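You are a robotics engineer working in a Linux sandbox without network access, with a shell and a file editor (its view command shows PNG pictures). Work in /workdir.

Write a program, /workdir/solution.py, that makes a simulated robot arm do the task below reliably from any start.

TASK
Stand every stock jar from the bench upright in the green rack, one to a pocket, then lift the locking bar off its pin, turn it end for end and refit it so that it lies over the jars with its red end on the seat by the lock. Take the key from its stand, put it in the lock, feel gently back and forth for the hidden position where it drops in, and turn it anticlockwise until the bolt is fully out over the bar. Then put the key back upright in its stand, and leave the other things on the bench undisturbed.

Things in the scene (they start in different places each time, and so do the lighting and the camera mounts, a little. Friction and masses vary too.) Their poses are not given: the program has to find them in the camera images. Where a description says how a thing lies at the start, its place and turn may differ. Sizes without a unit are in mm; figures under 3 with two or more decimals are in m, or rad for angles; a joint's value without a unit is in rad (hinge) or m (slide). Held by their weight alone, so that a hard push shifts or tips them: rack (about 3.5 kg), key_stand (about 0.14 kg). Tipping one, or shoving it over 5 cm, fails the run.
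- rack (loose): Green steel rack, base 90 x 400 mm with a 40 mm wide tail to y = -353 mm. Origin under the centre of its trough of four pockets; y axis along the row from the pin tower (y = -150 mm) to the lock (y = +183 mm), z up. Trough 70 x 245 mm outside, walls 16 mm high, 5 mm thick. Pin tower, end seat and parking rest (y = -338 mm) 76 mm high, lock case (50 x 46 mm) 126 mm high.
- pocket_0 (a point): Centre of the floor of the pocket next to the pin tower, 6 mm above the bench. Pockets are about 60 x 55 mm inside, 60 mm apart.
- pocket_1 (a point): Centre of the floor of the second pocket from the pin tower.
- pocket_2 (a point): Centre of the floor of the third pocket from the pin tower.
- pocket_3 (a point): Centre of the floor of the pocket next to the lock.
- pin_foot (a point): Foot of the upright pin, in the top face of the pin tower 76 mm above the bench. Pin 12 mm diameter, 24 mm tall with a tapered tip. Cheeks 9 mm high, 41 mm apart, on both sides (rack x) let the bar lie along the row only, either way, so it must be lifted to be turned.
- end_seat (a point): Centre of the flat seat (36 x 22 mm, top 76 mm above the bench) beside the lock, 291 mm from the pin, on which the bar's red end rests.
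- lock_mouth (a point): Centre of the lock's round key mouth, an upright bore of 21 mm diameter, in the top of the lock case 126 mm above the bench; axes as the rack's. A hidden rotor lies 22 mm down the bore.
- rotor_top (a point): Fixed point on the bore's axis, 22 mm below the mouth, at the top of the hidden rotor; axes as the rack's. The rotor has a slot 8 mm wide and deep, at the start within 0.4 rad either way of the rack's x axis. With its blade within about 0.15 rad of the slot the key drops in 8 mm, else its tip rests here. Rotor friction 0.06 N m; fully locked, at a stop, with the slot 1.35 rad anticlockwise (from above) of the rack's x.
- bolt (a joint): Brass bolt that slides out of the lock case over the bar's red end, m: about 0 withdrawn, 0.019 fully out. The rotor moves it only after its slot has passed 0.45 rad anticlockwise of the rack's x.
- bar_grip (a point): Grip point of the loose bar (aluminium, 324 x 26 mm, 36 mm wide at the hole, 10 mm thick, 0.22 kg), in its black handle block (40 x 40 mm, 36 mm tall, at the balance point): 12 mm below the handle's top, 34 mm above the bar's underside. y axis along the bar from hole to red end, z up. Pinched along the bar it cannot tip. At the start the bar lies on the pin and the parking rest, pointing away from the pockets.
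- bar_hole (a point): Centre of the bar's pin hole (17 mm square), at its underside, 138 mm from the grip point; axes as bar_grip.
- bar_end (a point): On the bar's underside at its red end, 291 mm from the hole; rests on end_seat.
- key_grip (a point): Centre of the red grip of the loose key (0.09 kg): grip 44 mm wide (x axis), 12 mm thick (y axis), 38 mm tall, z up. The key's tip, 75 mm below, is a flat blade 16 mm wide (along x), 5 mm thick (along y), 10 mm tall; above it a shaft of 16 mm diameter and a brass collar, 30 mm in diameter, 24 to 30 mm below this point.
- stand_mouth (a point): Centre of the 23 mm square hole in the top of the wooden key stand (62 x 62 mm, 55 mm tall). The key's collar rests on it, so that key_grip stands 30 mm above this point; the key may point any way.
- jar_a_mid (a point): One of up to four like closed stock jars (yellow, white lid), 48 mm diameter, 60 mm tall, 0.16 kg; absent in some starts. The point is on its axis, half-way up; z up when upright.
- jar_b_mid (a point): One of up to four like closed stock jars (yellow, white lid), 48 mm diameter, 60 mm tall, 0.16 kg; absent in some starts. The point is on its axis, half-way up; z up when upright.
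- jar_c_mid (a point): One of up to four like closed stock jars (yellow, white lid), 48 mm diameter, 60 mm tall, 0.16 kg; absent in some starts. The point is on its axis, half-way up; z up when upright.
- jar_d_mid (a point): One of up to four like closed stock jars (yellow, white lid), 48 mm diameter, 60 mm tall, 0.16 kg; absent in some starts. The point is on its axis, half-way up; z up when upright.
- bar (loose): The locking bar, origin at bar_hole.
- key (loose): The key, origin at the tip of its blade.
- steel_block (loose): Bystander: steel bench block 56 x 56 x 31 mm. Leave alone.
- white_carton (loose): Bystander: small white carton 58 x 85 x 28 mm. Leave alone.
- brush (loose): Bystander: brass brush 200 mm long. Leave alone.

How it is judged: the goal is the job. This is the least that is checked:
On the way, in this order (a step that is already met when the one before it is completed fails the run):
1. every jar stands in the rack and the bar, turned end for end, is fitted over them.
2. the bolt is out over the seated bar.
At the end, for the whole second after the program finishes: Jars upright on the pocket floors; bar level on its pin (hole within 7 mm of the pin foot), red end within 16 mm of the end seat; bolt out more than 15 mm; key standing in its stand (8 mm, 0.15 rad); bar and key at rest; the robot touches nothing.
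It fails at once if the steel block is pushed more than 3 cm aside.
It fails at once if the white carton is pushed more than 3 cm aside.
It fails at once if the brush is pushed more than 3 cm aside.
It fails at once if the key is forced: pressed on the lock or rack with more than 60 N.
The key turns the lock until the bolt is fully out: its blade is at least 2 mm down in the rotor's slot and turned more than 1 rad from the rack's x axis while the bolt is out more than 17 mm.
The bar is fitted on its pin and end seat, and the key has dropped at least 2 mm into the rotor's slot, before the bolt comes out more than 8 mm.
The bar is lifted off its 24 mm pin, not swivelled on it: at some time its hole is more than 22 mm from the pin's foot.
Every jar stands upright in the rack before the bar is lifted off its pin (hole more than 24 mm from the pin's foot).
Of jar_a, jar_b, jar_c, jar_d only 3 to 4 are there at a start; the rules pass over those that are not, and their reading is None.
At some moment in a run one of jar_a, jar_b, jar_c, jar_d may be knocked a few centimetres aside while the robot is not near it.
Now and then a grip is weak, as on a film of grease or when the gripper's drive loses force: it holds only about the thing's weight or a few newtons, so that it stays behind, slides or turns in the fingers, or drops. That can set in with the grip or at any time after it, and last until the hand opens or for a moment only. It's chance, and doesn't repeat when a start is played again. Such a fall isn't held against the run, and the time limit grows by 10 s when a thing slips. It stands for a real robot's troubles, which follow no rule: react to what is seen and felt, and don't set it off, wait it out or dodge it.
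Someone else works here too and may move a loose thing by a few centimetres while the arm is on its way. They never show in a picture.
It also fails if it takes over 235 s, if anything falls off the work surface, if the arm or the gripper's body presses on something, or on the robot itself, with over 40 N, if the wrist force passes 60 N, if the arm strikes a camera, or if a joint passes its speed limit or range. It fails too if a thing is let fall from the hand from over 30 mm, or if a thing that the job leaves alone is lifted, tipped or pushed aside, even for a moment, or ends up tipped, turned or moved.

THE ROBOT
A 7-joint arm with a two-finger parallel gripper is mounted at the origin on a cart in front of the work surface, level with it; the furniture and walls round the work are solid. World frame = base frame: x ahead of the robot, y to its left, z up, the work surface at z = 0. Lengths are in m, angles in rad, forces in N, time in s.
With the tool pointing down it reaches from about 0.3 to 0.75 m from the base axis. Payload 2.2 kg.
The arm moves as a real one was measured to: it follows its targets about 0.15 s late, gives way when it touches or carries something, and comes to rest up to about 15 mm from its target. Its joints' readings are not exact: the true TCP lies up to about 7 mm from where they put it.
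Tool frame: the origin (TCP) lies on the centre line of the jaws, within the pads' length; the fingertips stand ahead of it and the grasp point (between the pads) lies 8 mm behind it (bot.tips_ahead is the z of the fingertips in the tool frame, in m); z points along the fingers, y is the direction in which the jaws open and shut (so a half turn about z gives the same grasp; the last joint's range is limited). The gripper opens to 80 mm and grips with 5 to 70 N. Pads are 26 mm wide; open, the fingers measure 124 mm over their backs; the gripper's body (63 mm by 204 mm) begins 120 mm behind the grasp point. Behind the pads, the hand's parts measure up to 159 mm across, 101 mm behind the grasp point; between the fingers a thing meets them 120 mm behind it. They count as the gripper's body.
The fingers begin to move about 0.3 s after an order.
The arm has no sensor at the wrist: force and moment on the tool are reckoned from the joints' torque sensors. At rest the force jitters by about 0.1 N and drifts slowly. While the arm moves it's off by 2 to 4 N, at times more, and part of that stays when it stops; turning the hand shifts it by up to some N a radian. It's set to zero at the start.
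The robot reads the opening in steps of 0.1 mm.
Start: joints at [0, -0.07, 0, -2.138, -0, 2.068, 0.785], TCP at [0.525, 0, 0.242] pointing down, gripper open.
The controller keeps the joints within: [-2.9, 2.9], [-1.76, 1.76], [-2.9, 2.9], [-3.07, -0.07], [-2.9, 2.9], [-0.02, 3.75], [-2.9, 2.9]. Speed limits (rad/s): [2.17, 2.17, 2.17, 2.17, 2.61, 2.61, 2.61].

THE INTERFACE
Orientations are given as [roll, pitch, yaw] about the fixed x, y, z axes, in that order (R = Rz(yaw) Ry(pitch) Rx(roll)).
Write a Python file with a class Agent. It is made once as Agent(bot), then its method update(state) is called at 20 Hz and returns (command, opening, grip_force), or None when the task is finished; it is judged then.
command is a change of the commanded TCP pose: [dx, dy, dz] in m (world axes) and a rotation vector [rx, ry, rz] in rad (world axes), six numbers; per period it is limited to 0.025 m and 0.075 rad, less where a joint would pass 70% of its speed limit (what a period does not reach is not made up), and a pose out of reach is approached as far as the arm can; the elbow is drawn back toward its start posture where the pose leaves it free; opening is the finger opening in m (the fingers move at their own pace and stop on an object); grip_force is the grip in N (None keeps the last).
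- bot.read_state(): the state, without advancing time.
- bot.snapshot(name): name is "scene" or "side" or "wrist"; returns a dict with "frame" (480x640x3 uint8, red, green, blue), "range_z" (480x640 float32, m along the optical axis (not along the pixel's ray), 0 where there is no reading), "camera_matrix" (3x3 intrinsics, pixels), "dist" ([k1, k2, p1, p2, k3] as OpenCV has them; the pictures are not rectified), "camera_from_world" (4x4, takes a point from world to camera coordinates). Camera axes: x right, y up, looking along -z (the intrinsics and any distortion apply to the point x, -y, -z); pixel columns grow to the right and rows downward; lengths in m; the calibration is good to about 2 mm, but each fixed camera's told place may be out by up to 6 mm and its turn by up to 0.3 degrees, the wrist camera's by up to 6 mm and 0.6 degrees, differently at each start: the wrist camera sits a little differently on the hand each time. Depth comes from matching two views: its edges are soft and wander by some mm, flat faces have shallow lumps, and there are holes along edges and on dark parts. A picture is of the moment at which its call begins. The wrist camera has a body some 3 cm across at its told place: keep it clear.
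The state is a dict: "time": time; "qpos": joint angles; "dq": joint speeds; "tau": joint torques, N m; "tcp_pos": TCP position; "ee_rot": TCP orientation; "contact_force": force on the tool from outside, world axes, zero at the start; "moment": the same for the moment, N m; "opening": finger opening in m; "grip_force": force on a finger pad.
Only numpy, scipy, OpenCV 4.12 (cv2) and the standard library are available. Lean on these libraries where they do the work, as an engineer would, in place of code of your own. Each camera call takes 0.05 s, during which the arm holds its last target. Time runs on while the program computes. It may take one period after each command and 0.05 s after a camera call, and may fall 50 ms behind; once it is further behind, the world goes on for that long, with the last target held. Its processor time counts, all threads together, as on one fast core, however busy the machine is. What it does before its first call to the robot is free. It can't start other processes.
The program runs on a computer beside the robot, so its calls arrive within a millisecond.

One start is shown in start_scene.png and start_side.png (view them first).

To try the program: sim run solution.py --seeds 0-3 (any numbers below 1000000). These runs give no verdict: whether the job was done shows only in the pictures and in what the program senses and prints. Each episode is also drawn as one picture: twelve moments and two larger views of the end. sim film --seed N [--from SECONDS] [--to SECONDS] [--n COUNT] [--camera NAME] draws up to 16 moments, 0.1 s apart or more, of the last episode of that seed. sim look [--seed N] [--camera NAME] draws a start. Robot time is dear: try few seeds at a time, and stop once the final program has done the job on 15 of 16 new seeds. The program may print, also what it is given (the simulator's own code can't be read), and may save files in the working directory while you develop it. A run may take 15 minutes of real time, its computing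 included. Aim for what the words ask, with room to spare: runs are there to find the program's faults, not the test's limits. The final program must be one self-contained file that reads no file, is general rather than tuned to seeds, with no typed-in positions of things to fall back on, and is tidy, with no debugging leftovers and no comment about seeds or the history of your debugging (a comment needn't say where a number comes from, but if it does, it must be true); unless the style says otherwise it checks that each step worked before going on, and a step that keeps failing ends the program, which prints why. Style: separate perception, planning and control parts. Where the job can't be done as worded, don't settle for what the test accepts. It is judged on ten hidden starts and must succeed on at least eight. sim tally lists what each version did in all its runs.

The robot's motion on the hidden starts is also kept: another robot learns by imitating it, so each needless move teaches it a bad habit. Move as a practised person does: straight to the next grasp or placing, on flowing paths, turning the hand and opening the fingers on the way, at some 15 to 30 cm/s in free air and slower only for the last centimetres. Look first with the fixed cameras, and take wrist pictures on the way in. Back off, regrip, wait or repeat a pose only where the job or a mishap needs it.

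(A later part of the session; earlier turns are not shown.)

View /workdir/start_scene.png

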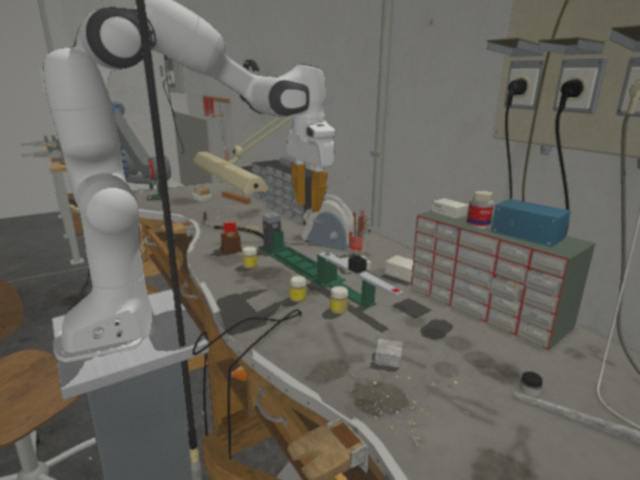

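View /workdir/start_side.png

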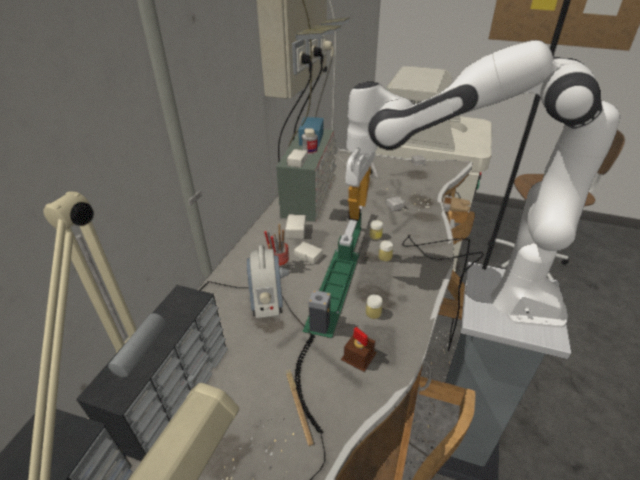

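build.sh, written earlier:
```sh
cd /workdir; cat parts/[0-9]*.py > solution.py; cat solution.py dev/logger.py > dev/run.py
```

```bash
cd /workdir && sh dev/build.sh; wc -l parts/*.py; cat parts/0_head.py parts/1_shapes.py parts/2a_view.py
```

```bash
cd /workdir && cat parts/2b_find.py
```

```bash
cd /workdir && cat parts/3a_path.py parts/3b_plan.py
```

```bash
cd /workdir && cat parts/4a_arm.py parts/4b_skills.py
```

```bash
cd /workdir && cat parts/5_job.py; cat dev/logger.py dev/pt.py
```

```text
  138 parts/0_head.py
  139 parts/1_shapes.py
  367 parts/2a_view.py
  320 parts/2b_find.py
   75 parts/3a_path.py
  181 parts/3b_plan.py
   93 parts/4a_arm.py
  189 parts/4b_skills.py
  350 parts/5_job.py
 1852 total
"""Rack the stock jars, turn the locking bar over them, lock it and put the key back.

The file has five parts:
  GEOMETRY    poses, the arm's kinematics and the shapes of the things
  PERCEPTION  calibration, and fitting those shapes to the pictures
  PLANNING    smooth reference paths, clearances and the choice of grasps
  CONTROL     the servo that makes the arm follow a path, and the guarded moves
  JOB         the steps of the job, each with its check and its remedy

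Lengths are in m, angles in rad. A pose is a 4x4 matrix. A hand "stance" is the
vector [x, y, z, tilt about x, tilt about y, yaw]; zero tilt points straight down.
"""
import copy
from collections import Counter, deque, namedtuple

import cv2
import numpy as np
from scipy.optimize import linear_sum_assignment
from scipy.spatial.transform import Rotation

cv2.setNumThreads(1)


class Mishap(Exception):
    """A step did not work; the job looks again and retries it."""


class GiveUp(Exception):
    """The job cannot go on."""


# =============================================================================
# GEOMETRY
# =============================================================================

UP = np.array([0.0, 0.0, 1.0])
DOWN = np.diag([1.0, -1.0, -1.0])       # the tool's axes when it points down at zero yaw


def wrap(angle, period=2 * np.pi):
    return (angle + period / 2) % period - period / 2


def norm(vector):
    return float(np.linalg.norm(vector))


def unit(vector):
    return vector / (np.linalg.norm(vector, axis=-1, keepdims=True) + 1e-12)


def turn(rotvec):
    return cv2.Rodrigues(np.asarray(rotvec, float))[0]


def turn_between(a, b):
    """Rotation vector of the shortest turn that takes direction a to direction b."""
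    axis = np.cross(a, b)
    return unit(axis) * np.arctan2(norm(axis), a @ b)


def make_pose(position, rotation=np.eye(3)):
    pose = np.eye(4)
    pose[:3, :3], pose[:3, 3] = rotation, position
    return pose


def upright(position, yaw=0.0):
    return make_pose(position, turn(UP * yaw))


def inverse(pose):
    return make_pose(-pose[:3, :3].T @ pose[:3, 3], pose[:3, :3].T)


def apply(pose, points):
    return np.asarray(points) @ pose[:3, :3].T + pose[:3, 3]


def yaw_of(pose):
    return np.arctan2(pose[1, 0], pose[0, 0])


def lean_of(pose):
    return np.arccos(np.clip(pose[2, 2], -1.0, 1.0))


def displaced(pose, twist):
    """The pose shifted, and turned about its own origin, in world axes."""
    return make_pose(pose[:3, 3] + twist[:3], turn(twist[3:]) @ pose[:3, :3])


def rise(height):
    return np.array([0.0, 0.0, height, 0.0, 0.0, 0.0])


def twist_between(a, b):
    """The twist for which displaced(a, twist) is b."""
    return np.r_[b[:3, 3] - a[:3, 3], Rotation.from_matrix(b[:3, :3] @ a[:3, :3].T).as_rotvec()]


def stance_pose(stance):
    return make_pose(stance[:3], turn([stance[3], stance[4], 0.0]) @ turn(UP * stance[5]) @ DOWN)


def pose_stance(pose, near_yaw=0.0):
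    tilt = turn_between(-UP, pose[:3, 2])
    yaw = yaw_of(turn(-tilt) @ pose[:3, :3])
    return np.r_[pose[:3, 3], tilt[:2], near_yaw + wrap(yaw - near_yaw)]


# ---- the arm ----------------------------------------------------------------

LINKS = [(0, 0.333, 0), (0, 0, -np.pi / 2), (0, 0.316, np.pi / 2), (0.0825, 0, np.pi / 2),
         (-0.0825, 0.384, -np.pi / 2), (0, 0, np.pi / 2), (0.088, 0.107, np.pi / 2)]
FLANGE_TO_TCP = upright([0, 0, 0.1943], -np.pi / 4)
START_JOINTS = np.array([0, -0.07, 0, -2.138, 0, 2.068, 0.785])
JOINT_LOW = np.array([-2.9, -1.76, -2.9, -3.07, -2.9, -0.02, -2.9])
JOINT_HIGH = np.array([2.9, 1.76, 2.9, -0.07, 2.9, 3.75, 2.9])
JOINT_SPEED = np.array([2.17, 2.17, 2.17, 2.17, 2.61, 2.61, 2.61])
TIPS = 0.011            # fingertips ahead of the TCP
PAD_HALF = 0.013        # half the width of a pad


def kinematics(joints):
    """TCP pose, its Jacobian and the links' origins (modified Denavit-Hartenberg links)."""
    pose, axes, origins = np.eye(4), [], []
    for (a, d, alpha), angle in zip(LINKS, joints):
        ca, sa, c, s = np.cos(alpha), np.sin(alpha), np.cos(angle), np.sin(angle)
        pose = pose @ np.array([[c, -s, 0, a], [s * ca, c * ca, -sa, -d * sa],
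                                [s * sa, c * sa, ca, d * ca], [0, 0, 0, 1]])
        axes.append(pose[:3, 2])
        origins.append(pose[:3, 3])
    pose = pose @ FLANGE_TO_TCP
    axes, origins = np.array(axes), np.array(origins)
    return pose, np.vstack([np.cross(axes, pose[:3, 3] - origins).T, axes.T]), origins


# ---- the things -------------------------------------------------------------

PLAIN, DARK, GREEN, YELLOW, RED, WOOD, BRASS = (1 << bit for bit in range(7))
GREY = PLAIN | DARK
COLOUR_EDGE, DEPTH_EDGE = "colour", "depth"     # how a part's outline shows in a picture

Part = namedtuple("Part", "centre half is_round bevel colour outline")


def box(x, y, z, colour, outline=None, bevel=0.0):
    """A box from its (low, high) extents in mm; one number is a half-width."""
    low, high = np.array([e if isinstance(e, tuple) else (-e, e) for e in (x, y, z)]).T / 1000
    return Part((low + high) / 2, (high - low) / 2, False, bevel / 1000, colour, outline)


def cylinder(radius, z, colour, outline=None, bevel=0.0, at=(0, 0)):
    """An upright cylinder, sizes in mm."""
    extents = [(centre - radius, centre + radius) for centre in at]
    return box(*extents, z, colour, outline, bevel)._replace(is_round=True)


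def thinned(items, count):
    """At most count of the items, spread evenly and without a regular stride."""
    if len(items) <= count:
        return items
    return items[(np.arange(count) * 0.6180339887 % 1 * len(items)).astype(int)]


class Shape:
    """A rigid thing as a union of boxes and cylinders."""

    def __init__(self, *parts):
        self.parts = parts
        self.centres = np.array([part.centre for part in parts], np.float32)
        self.bevels = np.array([part.bevel for part in parts], np.float32)
        self.cores = np.array([part.half - part.bevel for part in parts], np.float32)
        self.is_round = np.array([part.is_round for part in parts])
        self.colours = np.array([part.colour for part in parts], np.uint8)
        self.low = np.min([part.centre - part.half for part in parts], 0)
        self.high = np.max([part.centre + part.half for part in parts], 0)
        self.corners = [self.core_corners(part) for part in parts]
        self.skin = np.vstack([self.skin_points(part) for part in parts])
        distance, gradient = self.distance(self.skin)
        self.skin -= np.maximum(distance, 0)[:, None] * gradient        # round off the bevelled edges
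        self.sparse_skin = thinned(self.skin, 300)
        self.flesh = self.sparse_skin - 0.0015 * thinned(gradient, 300)  # safely inside the thing

    @staticmethod
    def core_corners(part):
        if part.is_round:
            angles = np.linspace(0, 2 * np.pi, 12 if part.half[0] < 0.005 else 36, endpoint=False)
            ring = np.c_[np.cos(angles), np.sin(angles)]
        else:
            ring = [(-1, -1), (1, -1), (1, 1), (-1, 1)]
        return part.centre + np.array([(x, y, z) for z in (-1, 1) for x, y in ring]) * (part.half - part.bevel)

    @staticmethod
    def skin_points(part):
        """Points on the part's surface, some 5 mm apart."""
        grid = np.stack(np.meshgrid(*(np.linspace(-1, 1, int(h / 0.0025) + 2) for h in part.half)), -1)
        grid = grid[np.abs(grid).max(-1) == 1]
        if part.is_round:
            grid[:, :2] /= np.maximum(np.linalg.norm(grid[:, :2], axis=1, keepdims=True), 1.0)
        return part.centre + grid * part.half

    def distance(self, points, colours=None):
        """Signed distance and its gradient, to the nearest part that has each point's colour."""
        offset = points.astype(np.float32)[:, None] - self.centres
        beyond = np.abs(offset) - self.cores
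        rounds = self.is_round
        beyond[:, rounds, 0] = np.hypot(offset[:, rounds, 0], offset[:, rounds, 1]) - self.cores[rounds, 0]
        beyond[:, rounds, 1] = -1.0
        outside = np.maximum(beyond, 0)
        deepest = np.maximum(np.maximum(beyond[..., 0], beyond[..., 1]), beyond[..., 2])
        distance = np.sqrt(np.einsum("npk,npk->np", outside, outside)) + np.minimum(deepest, 0) - self.bevels
        if colours is not None:
            distance[(colours[:, None] & self.colours) == 0] = 1.0
        nearest = np.arange(len(points)), distance.argmin(1)
        offset, beyond, rounds = offset[nearest], beyond[nearest], rounds[nearest[1]]
        share = np.where(deepest[nearest][:, None] > 0, unit(outside[nearest]), np.eye(3)[beyond.argmax(1)])
        gradient = share * np.sign(offset)
        gradient[rounds, :2] = share[rounds, :1] * unit(offset[rounds, :2])
        return distance[nearest], gradient


RACK = Shape(
    box(45, (-188, 212), (0, 6), GREEN, COLOUR_EDGE, 1),                # base
    box(20, (-353, -180), (0, 6), GREEN, COLOUR_EDGE, 1),               # tail
    *(box((x - 2.5, x + 2.5), 122.5, (0, 16), GREEN) for x in (-32.5, 32.5)),
    *(box(35, (y - 2.5, y + 2.5), (0, 16), GREEN) for y in (-120, -60, 0, 60, 120)),
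    box(24.5, (-172, -128), (0, 76), GREEN),                            # pin tower
    *(box((x - 2, x + 2), (-172, -128), (70, 85), GREEN) for x in (-22.5, 22.5)),
    cylinder(6, (76, 100), GREY, at=(0, -150)),                         # pin
    box(18, (130, 152), (0, 76), GREEN | DARK),                         # end seat
    box(18, (-348, -328), (0, 76), GREEN | DARK),                       # parking rest
    box(25, (160, 206), (0, 126), GREY),                                # lock case and its screws
    *(cylinder(3, (126, 127), BRASS, COLOUR_EDGE, at=(x, y)) for x in (-20, 20) for y in (165, 201)))
POCKETS = np.array([[0.0, y, 0.006] for y in (-0.09, -0.03, 0.03, 0.09)])
WALL_HEIGHT = 0.010                             # above a pocket's floor
PIN_FOOT, PIN_HEIGHT = np.array([0.0, -0.150, 0.076]), 0.024
END_SEAT = np.array([0.0, 0.141, 0.076])
LOCK_MOUTH, ROTOR_DEPTH, SLOT_DEPTH = np.array([0.0, 0.183, 0.126]), 0.022, 0.008
SLOT_RANGE, LOCKED_ANGLE, BLADE_PLAY = 0.4, 1.35, 0.25
BOLT_OUT = np.array([0.0, 0.150, 0.096])        # middle of the bolt's top when it is out

JAR = Shape(                                    # origin: jar_mid
    cylinder(24, (-30, 10), YELLOW, COLOUR_EDGE, 4),
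    cylinder(22, (13, 30), GREY, DEPTH_EDGE, 3.5))
JAR_HALF = 0.030

BAR = Shape(                                    # origin: bar_grip
    box(20, 20, (-24, 12), DARK, COLOUR_EDGE, 4),
    box(13, (-120, 165), (-34, -24), GREY, DEPTH_EDGE),
    box(18, (-159, -117), (-34, -24), GREY, DEPTH_EDGE),
    box(9, (140, 160), (-24, -23.7), RED, COLOUR_EDGE))
BAR_HOLE, BAR_END = np.array([0.0, -0.138, -0.034]), np.array([0.0, 0.153, -0.034])
BAR_FITTED = upright(PIN_FOOT - BAR_HOLE)       # in the rack's frame
BAR_PARKED = upright(PIN_FOOT + BAR_HOLE * [1, 1, -1], np.pi)

KEY = Shape(                                    # origin: key_grip
    box(22, 6, 19, RED, COLOUR_EDGE, 4),
    cylinder(15, (-30, -24), BRASS, COLOUR_EDGE),
    cylinder(8, (-65, -19), GREY),
    box(8, 2.5, (-75, -65), GREY | BRASS))
KEY_TIP = np.array([0.0, 0.0, -0.075])

STAND = Shape(                                  # origin: stand_mouth
    box(31, 31, (-55, 0), WOOD, COLOUR_EDGE),
    box(37, 37, (-55, -50), WOOD, COLOUR_EDGE))
STAND_HEIGHT, KEY_OVER_STAND = 0.055, 0.030

# reach: how far the TCP goes past the thing's origin; entry: the straight way down onto it;
# jaws: the axes of the thing along which it can be pinched, the usual one first
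Kind = namedtuple("Kind", "name shape weight force reach entry jaws")
JAR_KIND = Kind("jar", JAR, 1.6, 30.0, -0.004, 0.047, (1,))
BAR_KIND = Kind("bar", BAR, 2.2, 50.0, 0.006, 0.040, (1,))
KEY_KIND = Kind("key", KEY, 0.9, 45.0, 0.005, 0.046, (1, 0))


# =============================================================================
# PERCEPTION
# =============================================================================

def colour_classes(rgb):
    """One colour bit for each pixel; the classes hold in light and in shadow."""
    hsv = cv2.cvtColor(rgb, cv2.COLOR_RGB2HSV)
    classes = np.full(rgb.shape[:2], PLAIN, np.uint8)
    for colour, low, high in ((DARK, (0, 0, 0), (180, 255, 52)),
                              (GREEN, (58, 70, 18), (88, 255, 255)),
                              (YELLOW, (23, 95, 35), (36, 255, 255)),
                              (BRASS, (15, 105, 45), (22, 255, 255)),
                              (WOOD, (5, 95, 22), (14, 255, 255)),
                              (RED, (0, 140, 40), (4, 255, 255)),
                              (RED, (174, 140, 40), (180, 255, 255))):
        classes[cv2.inRange(hsv, low, high) > 0] = colour
    return classes


class Lens:
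    """A camera's projection, and the rays of the pixels that are turned into points."""

    def __init__(self, shot, stride):
        self.matrix, self.stride = np.array(shot["camera_matrix"]), stride
        self.distortion = np.array(shot["dist"], float)
        rows, columns = shot["range_z"].shape
        grid = np.stack(np.meshgrid(np.arange(0, columns, stride), np.arange(0, rows, stride)), -1)
        flat = cv2.undistortPoints(grid.reshape(-1, 1, 2).astype(np.float32), self.matrix, self.distortion)
        flat = flat.reshape(grid.shape)
        self.rays = np.dstack([flat[..., 0], -flat[..., 1], -np.ones_like(flat[..., 0])])

    def pixels(self, points):
        """Pixel positions of points given in the camera's frame."""
        k1, k2, p1, p2, k3 = self.distortion
        depth = np.maximum(-points[..., 2], 0.01)
        x, y = np.clip(points[..., 0] / depth, -1.5, 1.5), np.clip(-points[..., 1] / depth, -1.5, 1.5)
        r = x * x + y * y
        scale = 1 + r * (k1 + r * (k2 + r * k3))
        bent = np.stack([x * scale + 2 * p1 * x * y + p2 * (r + 2 * x * x),
                         y * scale + 2 * p2 * x * y + p1 * (r + 2 * y * y)], -1)
        return (bent * np.diag(self.matrix)[:2] + self.matrix[:2, 2]).astype(np.float32)


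def sample(image, pixels, blend=cv2.INTER_NEAREST):
    return cv2.remap(image, pixels, None, blend)


class View:
    """One picture with its coloured points in the world frame."""

    def __init__(self, shot, lens, pose):
        self.lens, self.rgb, self.depth = lens, shot["frame"], shot["range_z"]
        self.classes = colour_classes(self.rgb)
        self.hand = None        # for a wrist picture, the TCP's pose at that moment
        depth = np.ascontiguousarray(self.depth[::lens.stride, ::lens.stride])
        kernel = np.ones((3, 3), np.uint8)
        spread = cv2.dilate(depth, kernel) - cv2.erode(np.where(depth > 0, depth, 9), kernel)
        keep = np.flatnonzero((depth > 0) & (depth < 2.0) & (spread < 0.004 + 0.022 * depth))
        self.points = lens.rays.reshape(-1, 3).take(keep, 0) * depth.take(keep)[:, None]
< truncated lines 347-373 >
...bove=0.004):
        """The points of these colours within a horizontal radius of a place."""
        x, y, z = self.points.T
        return self.points[((x - place[0]) ** 2 + (y - place[1]) ** 2 < radius ** 2)
                           & (z > above) & (self.colours & colours > 0)]

    def bench_plane(self, about):
        """Slopes along x and y of the bench as seen, and its height at a place; or None."""
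        points = self.near(about, 0.35, PLAIN, above=-0.02)[::7]
        points = points[points[:, 2] < 0.02].astype(float)
        if len(points) < 300:
            return None
        terms = np.c_[points[:, :2] - about[:2], np.ones(len(points))]
        miss = points[:, 2] - np.median(points[:, 2])
        for _ in range(4):
            flat = np.abs(miss) < 3 * np.median(np.abs(miss))
            plane = np.linalg.lstsq(terms[flat], points[flat, 2], rcond=None)[0]
            miss = points[:, 2] - terms @ plane
        return plane

    def seen_through(self, points):
        """The share of these points, among those not hidden, behind which the camera sees."""
        points = apply(inverse(self.pose), points)
        nearby = np.array([(0, 0), (3, 0), (-3, 0), (0, 3), (0, -3)], np.float32)
        depth = sample(self.depth, self.lens.pixels(points)[:, None] + nearby).min(1)
        behind = np.where(depth > 0, depth + points[:, 2], -1.0) / (0.003 - 0.008 * points[:, 2])
        return np.sum(behind > 1) / (np.sum(behind > -1) + 10)

    def edge_offsets(self, to_camera, points, outward, reach, colour, kind):
        """How far outward of each expected outline point the outline is seen, and whether it is."""
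        points, outward = apply(to_camera, points), outward @ to_camera[:3, :3].T
        expected = -points[:, 2:]
        pixel = expected / self.lens.matrix[0, 0]
        half = int(np.clip(reach / np.median(pixel), 2, 30)) + 4
        steps = np.arange(-half, half + 1)
        centre = self.lens.pixels(points)
        stride = self.lens.pixels(points + outward * pixel) - centre
        lines = (centre[:, None] + steps[:, None] * stride[:, None]).astype(np.float32)
        depth = sample(self.depth, lines)
        if kind == COLOUR_EDGE:
            classes = sample(self.classes, lines)
            inside, outside = classes & colour > 0, (classes > 0) & (classes & colour == 0)
        else:
            outside = depth > expected + 0.012 + reach / 2
            inside = (depth > 0) & ~outside
        slack = 0.008 + 1.5 * reach + 6 * pixel
        before, after = depth[:, :-8], depth[:, 8:]
        gap = 0 if kind == COLOUR_EDGE else 2      # depth has holes along its edges
        crossing = (inside[:, 4:-4] & ~inside[:, 5:-3] & inside[:, 2:-6]
                    & outside[:, 6 + gap:len(steps) - 2 + gap]
                    & ((before == 0) | (np.abs(before - expected) < 2 * slack))
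                    & ((after == 0) | (after > np.where(before > 0, before, expected) - 0.004 - 4 * pixel)))
        nearest = np.where(crossing, np.abs(steps[4:-4] + 0.5), 99).argmin(1)
        offset = steps[4:-4][nearest] + 0.5
        offset, sharp = self.sharpen(centre, stride, offset)
        return offset * pixel[:, 0], crossing.any(1), sharp

    def sharpen(self, centre, stride, offset):
        """Refine edge offsets to a fraction of a pixel where two colours blend cleanly."""
        steps = offset[:, None] + np.arange(-3, 3.1, 0.5)
        lines = (centre[:, None] + steps[..., None] * stride[:, None]).astype(np.float32)
        colour = sample(self.rgb, lines, cv2.INTER_LINEAR).astype(np.float32)
        contrast = colour[:, :1] - colour[:, -1:]
        strength = (contrast ** 2).sum(2)
        share = ((colour - colour[:, -1:]) * contrast).sum(2) / (strength + 1e-6)
        sharp = (strength[:, 0] > 15 ** 2) & (np.abs(np.diff(share)).sum(1) < 1.25)
        return np.where(sharp, offset - 3 + (share.sum(1) - 0.5) / 2, offset), sharp


# ---- fitting a shape --------------------------------------------------------

class Fit(namedtuple("Fit", "pose support stray hollow spread")):
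    """A fitted pose.

    support: share of the points about it that lie on it; stray: share of those in its own vivid
    colours that do not; hollow: share of it that the camera sees through; spread: standard errors.
    """

    @property
    def good(self):
        return self.stray < 0.12 and self.hollow < 0.1 and self.support > 0.25


# How far a first guess may be out, along and about the thing's own axes.
ON_BENCH = np.array([0.02, 0.02, 0.0007, 0.001, 0.001, 0.2])
STANDING = np.array([0.02, 0.02, 0.002, 0.004, 0.004, 0.3])
ANYHOW = np.array([0.02, 0.02, 0.02, 0.3, 0.3, 0.3])
WIDE_REACHES = (0.02, 0.012, 0.012, 0.005, 0.002)


def outline_samples(shape, to_camera):
    """For each colour and kind of edge: points on the shape's outline, and outward normals."""
    eye = inverse(to_camera)[:3, 3]

    def flatten(points):
        seen = apply(to_camera, points)
        return np.clip(seen[:, :2] / np.maximum(-seen[:, 2:], 0.02) * 400 + 400, -4000, 4000).astype(np.float32)

    flat = [flatten(corners) for corners in shape.corners]
    hulls = [cv2.convexHull(corners, returnPoints=False)[:, 0] for corners in flat]
    groups = {}
    for part, corners, hull in zip(shape.parts, shape.corners, hulls):
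        if part.outline:
            start, along = corners[hull], corners[np.roll(hull, -1)] - corners[hull]
            outward = unit(np.cross(along, start - eye))
            outward *= np.sign(((start - part.centre) * outward).sum(1))[:, None]
            counts = np.ceil(np.linalg.norm(along, axis=1) / 0.004).astype(int)
            side = np.repeat(np.arange(len(hull)), counts)
            share = (np.arange(len(side)) - (np.cumsum(counts) - counts)[side] + 0.5) / counts[side]
            points = start[side] + along[side] * share[:, None] + outward[side] * part.bevel
            groups.setdefault((part.colour, part.outline), []).append(np.c_[points, outward[side]])
    for (colour, kind), samples in groups.items():
        cover = np.zeros((800, 800), np.uint8)
        for part, corners, hull in zip(shape.parts, flat, hulls):
            if part.colour & colour or kind == DEPTH_EDGE:
                cv2.fillConvexPoly(cover, np.rint(corners[hull]).astype(np.int32), 1)
        points, outward = np.hsplit(np.vstack(samples), 2)
        beyond = points + outward * 0.007 * np.linalg.norm(points - eye, axis=1, keepdims=True)
        free = sample(cover, flatten(beyond)[None])[0] == 0
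        if free.any():
            yield colour, kind, points[free], outward[free]


def points_about(view, shape, pose, margin, count):
    """Up to count of the view's points that could belong to the shape at this pose."""
    within = cv2.inRange(view.in_frame(pose)[None], tuple(shape.low - margin), tuple(shape.high + margin))
    chosen = np.flatnonzero(within)
    wanted = view.colours[chosen] & np.bitwise_or.reduce(shape.colours) > 0
    on_bench = (view.points[chosen, 2] < 0.005) & (view.colours[chosen] & GREY > 0)
    chosen = thinned(chosen[wanted & ~on_bench], count)
    return view.points[chosen], view.colours[chosen]


def fit_shape(view, shape, guess, doubt, reaches=(0.012, 0.005, 0.002), count=500):
    """Refine a pose by robust least squares on the outline and the depth points.

    doubt is the guess's standard error in the shape's own axes; reaches are the distances
    over which matches are sought in each round. Returns None if too little of it is seen.
    """
    points, colours = points_about(view, shape, guess, reaches[0], count)
    if len(points) < 25:
        return None
    pose, prior = guess, np.diag(doubt ** -2.0)
    noise = 0.001 + 0.002 * norm(view.pose[:3, 3] - guess[:3, 3]) ** 2
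    for reach in reaches:
        local = apply(inverse(pose), points)
        distance, gradient = shape.distance(local, colours)
        terms = [(local, gradient, distance, np.full(len(local), 3 * noise))]
        to_camera = inverse(view.pose) @ pose
        for colour, kind, rim, outward in outline_samples(shape, to_camera):
            offset, seen, sharp = view.edge_offsets(to_camera, rim, outward, reach, colour, kind)
            terms.append((rim[seen], outward[seen], offset[seen], np.where(sharp[seen], noise, 2.5 * noise)))
        where, normal, miss, error = (np.concatenate(column) for column in zip(*terms))
        slope = np.c_[normal, np.cross(where, normal)]
        gone = twist_between(np.eye(4), inverse(guess) @ pose)
        twist = np.zeros(6)
        for _ in range(4):
            weight = error ** -2 / (1 + ((miss - slope @ twist) / (reach / 2 + error / 3)) ** 2) ** 2
            information = np.einsum("ni,nj->ij", slope * weight[:, None], slope) + prior
            twist = np.linalg.solve(information, (weight * miss) @ slope - prior @ gone)
        pose = pose @ displaced(np.eye(4), twist)
    distance = np.abs(miss - slope @ twist)[:len(local)]
    vivid = colours & GREY == 0
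    stray = np.mean(distance[vivid] > 0.003 + noise) if vivid.sum() > 10 else 0.0
    return Fit(pose, np.mean(distance < 0.002 + noise), stray, view.seen_through(apply(pose, shape.flesh)),
               np.sqrt(np.diag(np.linalg.inv(information))))


# ---- calibration and cameras ------------------------------------------------

class Calibration:
    """The wrist camera's true mount, and the offsets of the joints' readings."""

    def __init__(self):
        self.mount_error = np.eye(4)
        # Seven joint offsets, then what is left of the camera's tilt about the tool's x and y.
        self.estimate = np.zeros(9)
        self.covariance = np.diag([1e-5, 0.004, 0.004, 0.004, 0.015, 0.005, 1e-5, 0.0015, 0.002]) ** 2

    @property
    def joint_offsets(self):
        return self.estimate[:7]

    def camera_pose(self, hand, told_mount):
        return hand @ make_pose(np.zeros(3), turn([*self.estimate[7:], 0.0])) @ self.mount_error @ told_mount

    def fit_fingers(self, view, told_mount, opening):
        """Find the mount from the straight inner edges of the open fingers."""
        rim = [(x, 1, TIPS) for x in np.linspace(-0.010, 0.011, 20)]
        rim += [(-PAD_HALF, 1, z) for z in np.linspace(0.005, -0.050, 40)]
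        rim = np.vstack([np.array(rim) * [1, side * opening / 2, 1] for side in (-1, 1)])
        along = np.tile(np.repeat([[1.0, 0, 0], [0, 0, 1.0]], [20, 40], 0), (2, 1))
        prior = np.diag(np.repeat([0.004, 0.007], 3) ** -2.0)
        to_tool, gone = np.eye(4), np.zeros(6)
        for reach in (0.010, 0.004, 0.002):
            to_camera = inverse(told_mount) @ to_tool
            outward = unit(np.cross(along, rim - inverse(to_camera)[:3, 3]))
            outward *= -np.sign(outward[:, 1:2] * rim[:, 1:2])
            miss, seen, sharp = view.edge_offsets(to_camera, rim, outward, reach, BRASS | WOOD, COLOUR_EDGE)
            slope, twist = np.c_[outward, np.cross(rim, outward)], np.zeros(6)
            for scale in reach / np.array([1, 3, 10]):
                weight = (seen & sharp) / 0.00015 ** 2 / (1 + ((miss - slope @ twist) / scale) ** 2) ** 2
                twist = np.linalg.solve((slope.T * weight) @ slope + prior, (weight * miss) @ slope - prior @ gone)
            to_tool, gone = to_tool @ displaced(np.eye(4), twist), gone + twist
        if np.mean(seen & (np.abs(miss - slope @ twist) < 0.0004)) < 0.4:
            raise GiveUp("the wrist camera does not show the fingers where they should be")
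        self.mount_error = inverse(to_tool)

    def fit_bench(self, plane, hand, jacobian):
        """Kalman update: a bench that is not seen level and at zero height shows reading errors."""
        effect = np.c_[jacobian, np.vstack([np.zeros((3, 2)), hand[:3, :2]])]
        slope = np.array([effect[4], -effect[3], -effect[2]])
        spread = slope @ self.covariance @ slope.T + np.diag([0.001, 0.001, 0.0005]) ** 2
        if plane @ np.linalg.solve(spread, plane) < 30:
            gain = self.covariance @ slope.T @ np.linalg.inv(spread)
            self.estimate += gain @ plane
            self.covariance -= gain @ slope @ self.covariance


class Cameras:
    """Takes pictures and places them in one world frame, with the bench at z = 0."""

    FIXED = ("side", "scene")

    def __init__(self, bot, calibration):
        self.bot, self.calibration = bot, calibration
        self.lenses, self.fixed_poses, self.told_mount = {}, {}, None

    def shoot(self, name, stride):
        shot = self.bot.snapshot(name)
        if name not in self.lenses:
            self.lenses[name] = Lens(shot, stride)
        return shot, self.lenses[name], inverse(np.array(shot["camera_from_world"]))

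    def fixed(self, name):
        shot, lens, pose = self.shoot(name, 1)
        view = View(shot, lens, self.fixed_poses.get(name, pose))
        x, y, z = view.points.T
        view.keep((x > 0.15) & (x * x + y * y < 1.0) & (z > -0.03) & (z < 0.45))
        if name not in self.fixed_poses:
            middle = kinematics(START_JOINTS)[0][:3, 3] * [1, 1, 0]
            plane = view.bench_plane(middle)
            if plane is None:
                raise GiveUp(f"the {name} camera does not show the bench")
            level = make_pose(middle - UP * plane[2], turn([-plane[1], plane[0], 0])) @ make_pose(-middle)
            self.fixed_poses[name] = level @ pose
            view.move_to(self.fixed_poses[name])
        return view

    def align(self, views, rack):
        """Shift the fixed cameras so that they see the rack where the wrist camera does."""
        for name, view in zip(self.FIXED, views):
            fit = fit_shape(view, RACK, rack, ON_BENCH, WIDE_REACHES[:-1])
            if fit and fit.good:
                self.fixed_poses[name] = make_pose((rack - fit.pose)[:3, 3] * [1, 1, 0]) @ view.pose
                view.move_to(self.fixed_poses[name])

    def wrist(self):
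        state, calibration = self.bot.read_state(), self.calibration
        told_hand, jacobian, _ = kinematics(state["qpos"])
        shot, lens, told_camera = self.shoot("wrist", 2)
        view = View(shot, lens, told_camera)
        if self.told_mount is None:
            self.told_mount = inverse(told_hand) @ told_camera
            calibration.fit_fingers(view, self.told_mount, state["opening"])

        def place():
            view.hand = displaced(told_camera @ inverse(self.told_mount), jacobian @ calibration.joint_offsets)
            view.move_to(calibration.camera_pose(view.hand, self.told_mount))

        place()
        x, y, z = view.in_frame(view.hand).T
        fingers = ((np.abs(x) < PAD_HALF + 0.005) & (z < TIPS + 0.003)
                   & (np.abs(y) > state["opening"] / 2 - 0.002))
        view.keep(~(fingers & (view.colours & (BRASS | WOOD | YELLOW) > 0)) & (z > -0.07))
        plane = view.bench_plane(view.hand[:3, 3])
        if plane is not None:
            calibration.fit_bench(plane, view.hand, jacobian)
            place()
        return view
```

```text
# ---- finding the things -----------------------------------------------------

def clusters(points, radius, least):
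    """Centres of the dense horizontal clusters of points, the densest first."""
    centres = []
    while len(points) >= least:
        probes = thinned(points, 150)
        close = np.linalg.norm(probes[:, None, :2] - points[:, :2], axis=2) < radius / 2
        centre = probes[close.sum(1).argmax()]
        for _ in range(3):
            members = np.linalg.norm(points[:, :2] - centre[:2], axis=1) < radius
            centre = points[members].mean(0)
        if members.sum() < least:
            break
        centres.append(centre.astype(float))
        points = points[np.linalg.norm(points[:, :2] - centre[:2], axis=1) > 1.6 * radius]
    return centres


def long_axis(points):
    return np.linalg.eigh(np.cov(points.T))[1][:, -1]


def ranked(shape, poses, points, colours, tolerance=0.012):
    """These poses in the order of how many of the points lie near the shape, the best first."""
    poses = np.array(poses)
    local = np.einsum("pnk,pkj->pnj", points - poses[:, None, :3, 3], poses[:, :3, :3])
    distance = shape.distance(local.reshape(-1, 3), np.tile(colours, len(poses)))[0].reshape(len(poses), -1)
    return poses[np.argsort(-np.maximum(1 - np.abs(distance) / tolerance, 0).sum(1))]


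def good_fit(*arguments):
    fit = fit_shape(*arguments)
    return fit if fit and fit.good else None


def track(view, shape, pose, doubt):
    """Fit a thing where it is expected or, failing that, a few centimetres off."""
    fit = fit_shape(view, shape, pose, doubt)
    if fit and fit.good:
        return fit
    if fit is None and view.seen_through(apply(pose, shape.flesh)) < 0.5:
        return None         # its place is hidden, not empty
    points, colours = points_about(view, shape, pose, np.array([0.06, 0.06, 0.005]), 90)
    if len(points) < 25:
        return None
    shifts = np.linspace(-0.054, 0.054, 10)
    poses = [make_pose(pose[:3, 3] + [x, y, 0], pose[:3, :3]) for x in shifts for y in shifts]
    return good_fit(view, shape, ranked(shape, poses, points, colours)[0], doubt, WIDE_REACHES)


def orientations(shape):
    """Rotations that cover all the ways in which the shape may lie."""
    directions, rolls = {JAR: (80, [0]), KEY: (150, [0, 0.8, 1.6, 2.4]), BAR: (600, [0, 1.6, 3.1, 4.7])}[shape]
    index = np.arange(directions)
    slopes, headings = np.arcsin((2 * index + 1) / directions - 1), index * 2.399963
    if shape is BAR:
        angles = [(heading, slope / 2, roll) for heading, slope in zip(headings, slopes) for roll in rolls]
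        return Rotation.from_euler("ZXY", angles).as_matrix()
    angles = [(heading, np.pi / 2 - slope, roll) for heading, slope in zip(headings, slopes) for roll in rolls]
    return Rotation.from_euler("ZXZ", angles).as_matrix()


def search(view, shape, place, radius):
    """Fit a thing that may lie anyhow within a radius of a place, starting from its first part."""
    anchor, rotations, fits = shape.parts[0], orientations(shape), []
    centres = clusters(thinned(view.near(place, radius, anchor.colour), 3000), 0.035, 15)
    for centre in sorted(centres, key=lambda centre: norm(centre - place))[:3]:
        middle = centre + 0.7 * anchor.half.min() * unit(centre - view.pose[:3, 3])
        size = np.linalg.norm(shape.flesh - anchor.centre, axis=1).max() + 0.008
        chosen = thinned(np.flatnonzero((np.linalg.norm(view.points - middle, axis=1) < size) & (view.points[:, 2] > 0.005)
                                        & (view.colours & np.bitwise_or.reduce(shape.colours) > 0)), 120)
        if len(chosen) < 25:
            continue
        poses = np.tile(np.eye(4), (len(rotations), 1, 1))
        poses[:, :3, :3], poses[:, :3, 3] = rotations, middle - rotations @ anchor.centre
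        for pose in ranked(shape, poses, view.points[chosen], view.colours[chosen], 0.015)[:6]:
            fit = fit_shape(view, shape, pose, ANYHOW, WIDE_REACHES[:-1])
            fit = fit and good_fit(view, shape, fit.pose, ANYHOW)
            if fit and fit.support > 0.6 and apply(fit.pose, shape.flesh)[:, 2].min() > -0.003:
                points, colours = points_about(view, shape, fit.pose, 0.005, 8000)
                on_it = np.abs(shape.distance(apply(inverse(fit.pose), points), colours)[0]) < 0.002
                fits.append((on_it.sum() * (1 - 3 * fit.hollow), fit))
    return max(fits, key=lambda scored: scored[0])[1] if fits else None


def find_rack(views):
    """The rack's pose from the fixed cameras, with no first guess."""
    green = np.vstack([view.points[(view.colours == GREEN) & (view.points[:, 2] < 0.09)] for view in views])
    if len(green) < 200:
        return None
    green = green[np.linalg.norm(green - np.median(green, 0), axis=1) < 0.42]
    near_axis = green
    for _ in range(3):
        centre, axis = near_axis.mean(0) * [1, 1, 0], np.r_[long_axis(near_axis[:, :2]), 0]
        near_axis = green[np.abs(np.cross(green - centre, axis)[:, 2]) < 0.06]
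    yaw = np.arctan2(axis[1], axis[0])
    poses = [upright(centre + axis * along, yaw + side)
             for along in np.arange(-0.15, 0.15, 0.01) for side in (-np.pi / 2, np.pi / 2)]
    points = thinned(near_axis, 200)
    pose = ranked(RACK, poses, points, np.full(len(points), GREEN, np.uint8))[0]
    fits = [fit for fit in (good_fit(view, RACK, pose, ON_BENCH, WIDE_REACHES[:-1]) for view in views) if fit]
    return min(fits, key=lambda fit: fit.spread[1]).pose if fits else None


def find_jars(views):
    """Rough places of the jars: each yellow point votes for a centre behind it."""
    votes = []
    for view in views:
        points = view.points[view.colours == YELLOW]
        points = points[(points[:, 2] < 0.13) & (np.hypot(points[:, 0], points[:, 1]) < 0.8)]
        votes.append(points + 0.014 * unit((points - view.pose[:3, 3]) * [1, 1, 0]))
    return clusters(np.vstack(votes), 0.028, 25)


def find_stand(views):
    """The key stand's pose from the fixed cameras: the wooden block that its shape fits best."""
    for view in views:
        x, y, z = view.points.T
        wood = view.points[(view.colours == WOOD) & (z > 0.02) & (z < 0.07) & (np.hypot(x, y) < 0.85)]
        away = 0.012 * unit(-view.pose[:2, 2])
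        fits = [good_fit(view, STAND, upright([*(centre[:2] + away), STAND_HEIGHT], yaw), STANDING, WIDE_REACHES[:-1])
                for centre in clusters(wood, 0.05, 40)[:3] for yaw in (0.0, 0.5, 1.0)]
        if any(fits):
            return max(filter(None, fits), key=lambda fit: fit.support / fit.spread[5]).pose
    return None


def find_upright_key(view, place):
    """Fit the key with its grip near this place, whichever way it points."""
    red = view.near(place, 0.07, RED, above=place[2] + 0.004)
    red = red[red[:, 2] < place[2] + 0.03]
    if len(red) < 12:
        return None
    axis = long_axis(red[:, :2])
    return good_fit(view, KEY, upright([*red.mean(0)[:2], place[2]], np.arctan2(axis[1], axis[0])), STANDING)


def bolt_shows(view, rack):
    """Whether a fixed camera sees brass where the bolt lies when it is out."""
    column, row = np.rint(view.lens.pixels(apply(inverse(view.pose) @ rack, BOLT_OUT))).astype(int)
    patch = cv2.cvtColor(view.rgb[row - 4:row + 5, column - 4:column + 5], cv2.COLOR_RGB2HSV)
    return np.count_nonzero(cv2.inRange(patch, (11, 60, 45), (28, 255, 255))) >= 6


# ---- what is known of the bench ---------------------------------------------

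class HeightMap:
    """Height of whatever stands on each cell of the bench."""

    CELL, CORNER, SIZE = 0.004, np.array([0.0, -0.9]), (275, 450)

    def __init__(self, heights=None):
        self.heights = np.zeros(self.SIZE, np.float32) if heights is None else heights

    def cells(self, points):
        cells = ((points[..., :2] - self.CORNER) / self.CELL).astype(int)
        return np.clip(cells[..., 0], 0, self.SIZE[0] - 1), np.clip(cells[..., 1], 0, self.SIZE[1] - 1)

    def at(self, points):
        return self.heights[self.cells(points)]

    def with_points(self, points, margin):
        """A copy with these points added, widened by a margin."""
        added = np.zeros(self.SIZE, np.float32)
        np.maximum.at(added, self.cells(points), points[:, 2].astype(np.float32))
        width = 2 * round(margin / self.CELL) + 1
        added = cv2.dilate(added, cv2.getStructuringElement(cv2.MORPH_ELLIPSE, (width, width)))
        return HeightMap(np.maximum(self.heights, added))


class Thing:
    """A thing that the job moves. While it is lost, its pose is only where to start looking."""

    def __init__(self, kind, pose):
        self.kind, self.pose = kind, pose
        self.in_hand = self.lost = False
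        self.pocket = None          # for a jar that has been seen standing in a pocket


class Scene:
    """A pose for each thing, and a height map of all else."""

    def __init__(self, cameras, arm_joints):
        views = [cameras.fixed(name) for name in cameras.FIXED]
        self.rack = find_rack(views)
        if self.rack is None:
            raise GiveUp("the fixed cameras do not show the rack")
        fit = good_fit(cameras.wrist(), RACK, self.rack, ON_BENCH, WIDE_REACHES)
        if fit:
            self.rack = fit.pose
            cameras.align(views, self.rack)
        self.stand = find_stand(views)
        if self.stand is None:
            raise GiveUp("the fixed cameras do not show the key stand")
        self.bar = Thing(BAR_KIND, self.rack @ BAR_PARKED)
        self.key = Thing(KEY_KIND, displaced(self.stand, rise(KEY_OVER_STAND)))
        fit = find_upright_key(views[0], self.key.pose[:3, 3]) or find_upright_key(views[1], self.key.pose[:3, 3])
        if fit:
            self.key.pose = upright(self.key.pose[:3, 3], yaw_of(fit.pose))
        self.jars = []
        self.count_jars(views)
        self.clutter = self.map_clutter(views, arm_joints)

    def bodies(self, without=None):
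        """The shape and pose of all that stands on the bench."""
        return [(RACK, self.rack), (STAND, self.stand)] + [
            (thing.kind.shape, thing.pose) for thing in (self.bar, self.key, *self.jars)
            if not (thing.in_hand or thing.lost or thing is without)]

    def skins(self, without=None):
        return np.vstack([apply(pose, shape.skin) for shape, pose in self.bodies(without)])

    def obstacles(self, without=None, margin=0.008):
        return self.clutter.with_points(self.skins(without), margin)

    def map_clutter(self, views, arm_joints):
        """All that the fixed cameras see above the bench, but for the known things and the arm."""
        points = np.vstack([view.points for view in views])
        brassy = np.concatenate([view.colours for view in views]) & (BRASS | WOOD) > 0
        points[brassy, 2] = np.maximum(points[brassy, 2], 0.016)        # too thin to show in the depth
        points = points[points[:, 2] > 0.015]
        points = points[HeightMap().with_points(self.skins(), 0.032).at(points) == 0]
        hand, _, origins = kinematics(arm_joints)
        limbs = np.vstack([np.linspace(a, b, 6) for a, b in zip(origins, [*origins[1:], hand[:3, 3]])])
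        high = np.flatnonzero((points[:, 2] > hand[2, 3] - 0.04) & (np.abs(points[:, 1] - hand[1, 3]) < 0.2))
        on_arm = np.linalg.norm(points[high, None] - limbs, axis=2).min(1) < 0.13
        return HeightMap().with_points(np.delete(points, high[on_arm], 0), 0.016)

    @property
    def loose_jars(self):
        return [jar for jar in self.jars if jar.pocket is None]

    @property
    def bar_is_fitted(self):
        hole, end = apply(inverse(self.rack) @ self.bar.pose, [BAR_HOLE, BAR_END])
        return (not (self.bar.lost or self.bar.in_hand)
                and norm(hole - PIN_FOOT) < 0.0055 and norm(end - END_SEAT) < 0.009)

    @property
    def key_is_in_stand(self):
        return (not (self.key.lost or self.key.in_hand) and lean_of(self.key.pose) < 0.1
                and norm(self.key.pose[:3, 3] - self.stand[:3, 3] - UP * KEY_OVER_STAND) < 0.0065)

    def depth_in_lock(self, key_pose):
        """How far the tip of a key at this pose is down the lock's bore; zero if it is elsewhere."""
        tip = apply(inverse(self.rack) @ key_pose, KEY_TIP) - LOCK_MOUTH
        return max(-tip[2], 0.0) if norm(tip[:2]) < 0.01 else 0.0

    def count_jars(self, views):
        """Match the jars that the fixed cameras show to the known loose ones; add any new one."""
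        racked = [jar.pose[:2, 3] for jar in self.jars if jar.pocket is not None]
        places = [place[:2] for place in find_jars(views) if all(norm(place[:2] - at) > 0.035 for at in racked)]
        loose = self.loose_jars
        apart = np.array([[norm(place - jar.pose[:2, 3]) for jar in loose] for place in places])
        matches = dict(zip(*linear_sum_assignment(apart.reshape(len(places), len(loose)) ** 2)))
        for index, place in enumerate(places):
            if index not in matches:
                if len(self.jars) < len(POCKETS):
                    self.jars.append(Thing(JAR_KIND, upright([*place, JAR_HALF])))
            elif apart[index, matches[index]] > 0.012:
                loose[matches[index]].pose = upright([*place, JAR_HALF])

    def move_rack(self, pose):
        """Take a new pose for the rack; what it carries goes with it."""
        carried = [jar for jar in self.jars if jar.pocket is not None]
        if norm(apply(inverse(self.rack) @ self.bar.pose, BAR_HOLE) - PIN_FOOT) < 0.01:
            carried.append(self.bar)
        for thing in carried:
            thing.pose = pose @ inverse(self.rack) @ thing.pose
        self.rack = pose

    def see_rack(self, view):
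        """Refine the rack's pose from a wrist picture; whether it is there."""
        fit = good_fit(view, RACK, self.rack, np.array([0.003, 0.003, 0.0007, 0.001, 0.001, 0.006]))
        if fit is None or fit.stray > 0.04:
            return False
        self.move_rack(fit.pose)
        return True

    def see_stand(self, view):
        fit = track(view, STAND, self.stand, ON_BENCH)
        if fit:
            self.stand = fit.pose
        return fit is not None

    def see(self, view, thing):
        """Refine the pose of a thing from a wrist picture; whether it is there or close by."""
        standing = lean_of(thing.pose) < 0.05
        fit = track(view, thing.kind.shape, thing.pose, STANDING if standing else ANYHOW)
        if fit is None and standing and thing is self.key:
            fit = find_upright_key(view, thing.pose[:3, 3])
        return self.accept(thing, fit)

    def find(self, view, thing, radius):
        """Look for a lost thing in a wrist picture; whether it was found."""
        view = view.without(self.bodies(without=thing))
        view.keep((view.colours & GREY == 0) | (view.points[:, 2] > self.clutter.at(view.points) + 0.005))
        return self.accept(thing, search(view, thing.kind.shape, thing.pose[:3, 3], radius))

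    def accept(self, thing, fit):
        if fit is None or any(norm(fit.pose[:3, 3] - jar.pose[:3, 3]) < 0.025 for jar in self.jars
                              if jar is not thing and not jar.lost):
            return False
        thing.pose, thing.lost, thing.pocket = fit.pose, False, None
        if thing.kind is JAR_KIND and lean_of(fit.pose) < 0.08:
            off = np.abs(apply(inverse(self.rack), fit.pose[:3, 3]) - POCKETS - UP * JAR_HALF)
            inside = np.flatnonzero(np.all(off < [0.010, 0.008, 0.003], 1))
            thing.pocket = inside[0] if len(inside) else None
        return True

    def check_racked_jars(self, view):
        """Take a second look at any racked jar that the picture does not show where it was left."""
        for jar in self.jars:
            if jar.pocket is not None and view.seen_through(apply(jar.pose, JAR.flesh)) > 0.2:
                fit = good_fit(view, JAR, jar.pose, STANDING)
                if not self.accept(jar, fit) and view.seen_through(apply(jar.pose, JAR.flesh)) > 0.3:
                    jar.pocket, jar.lost = None, True
```

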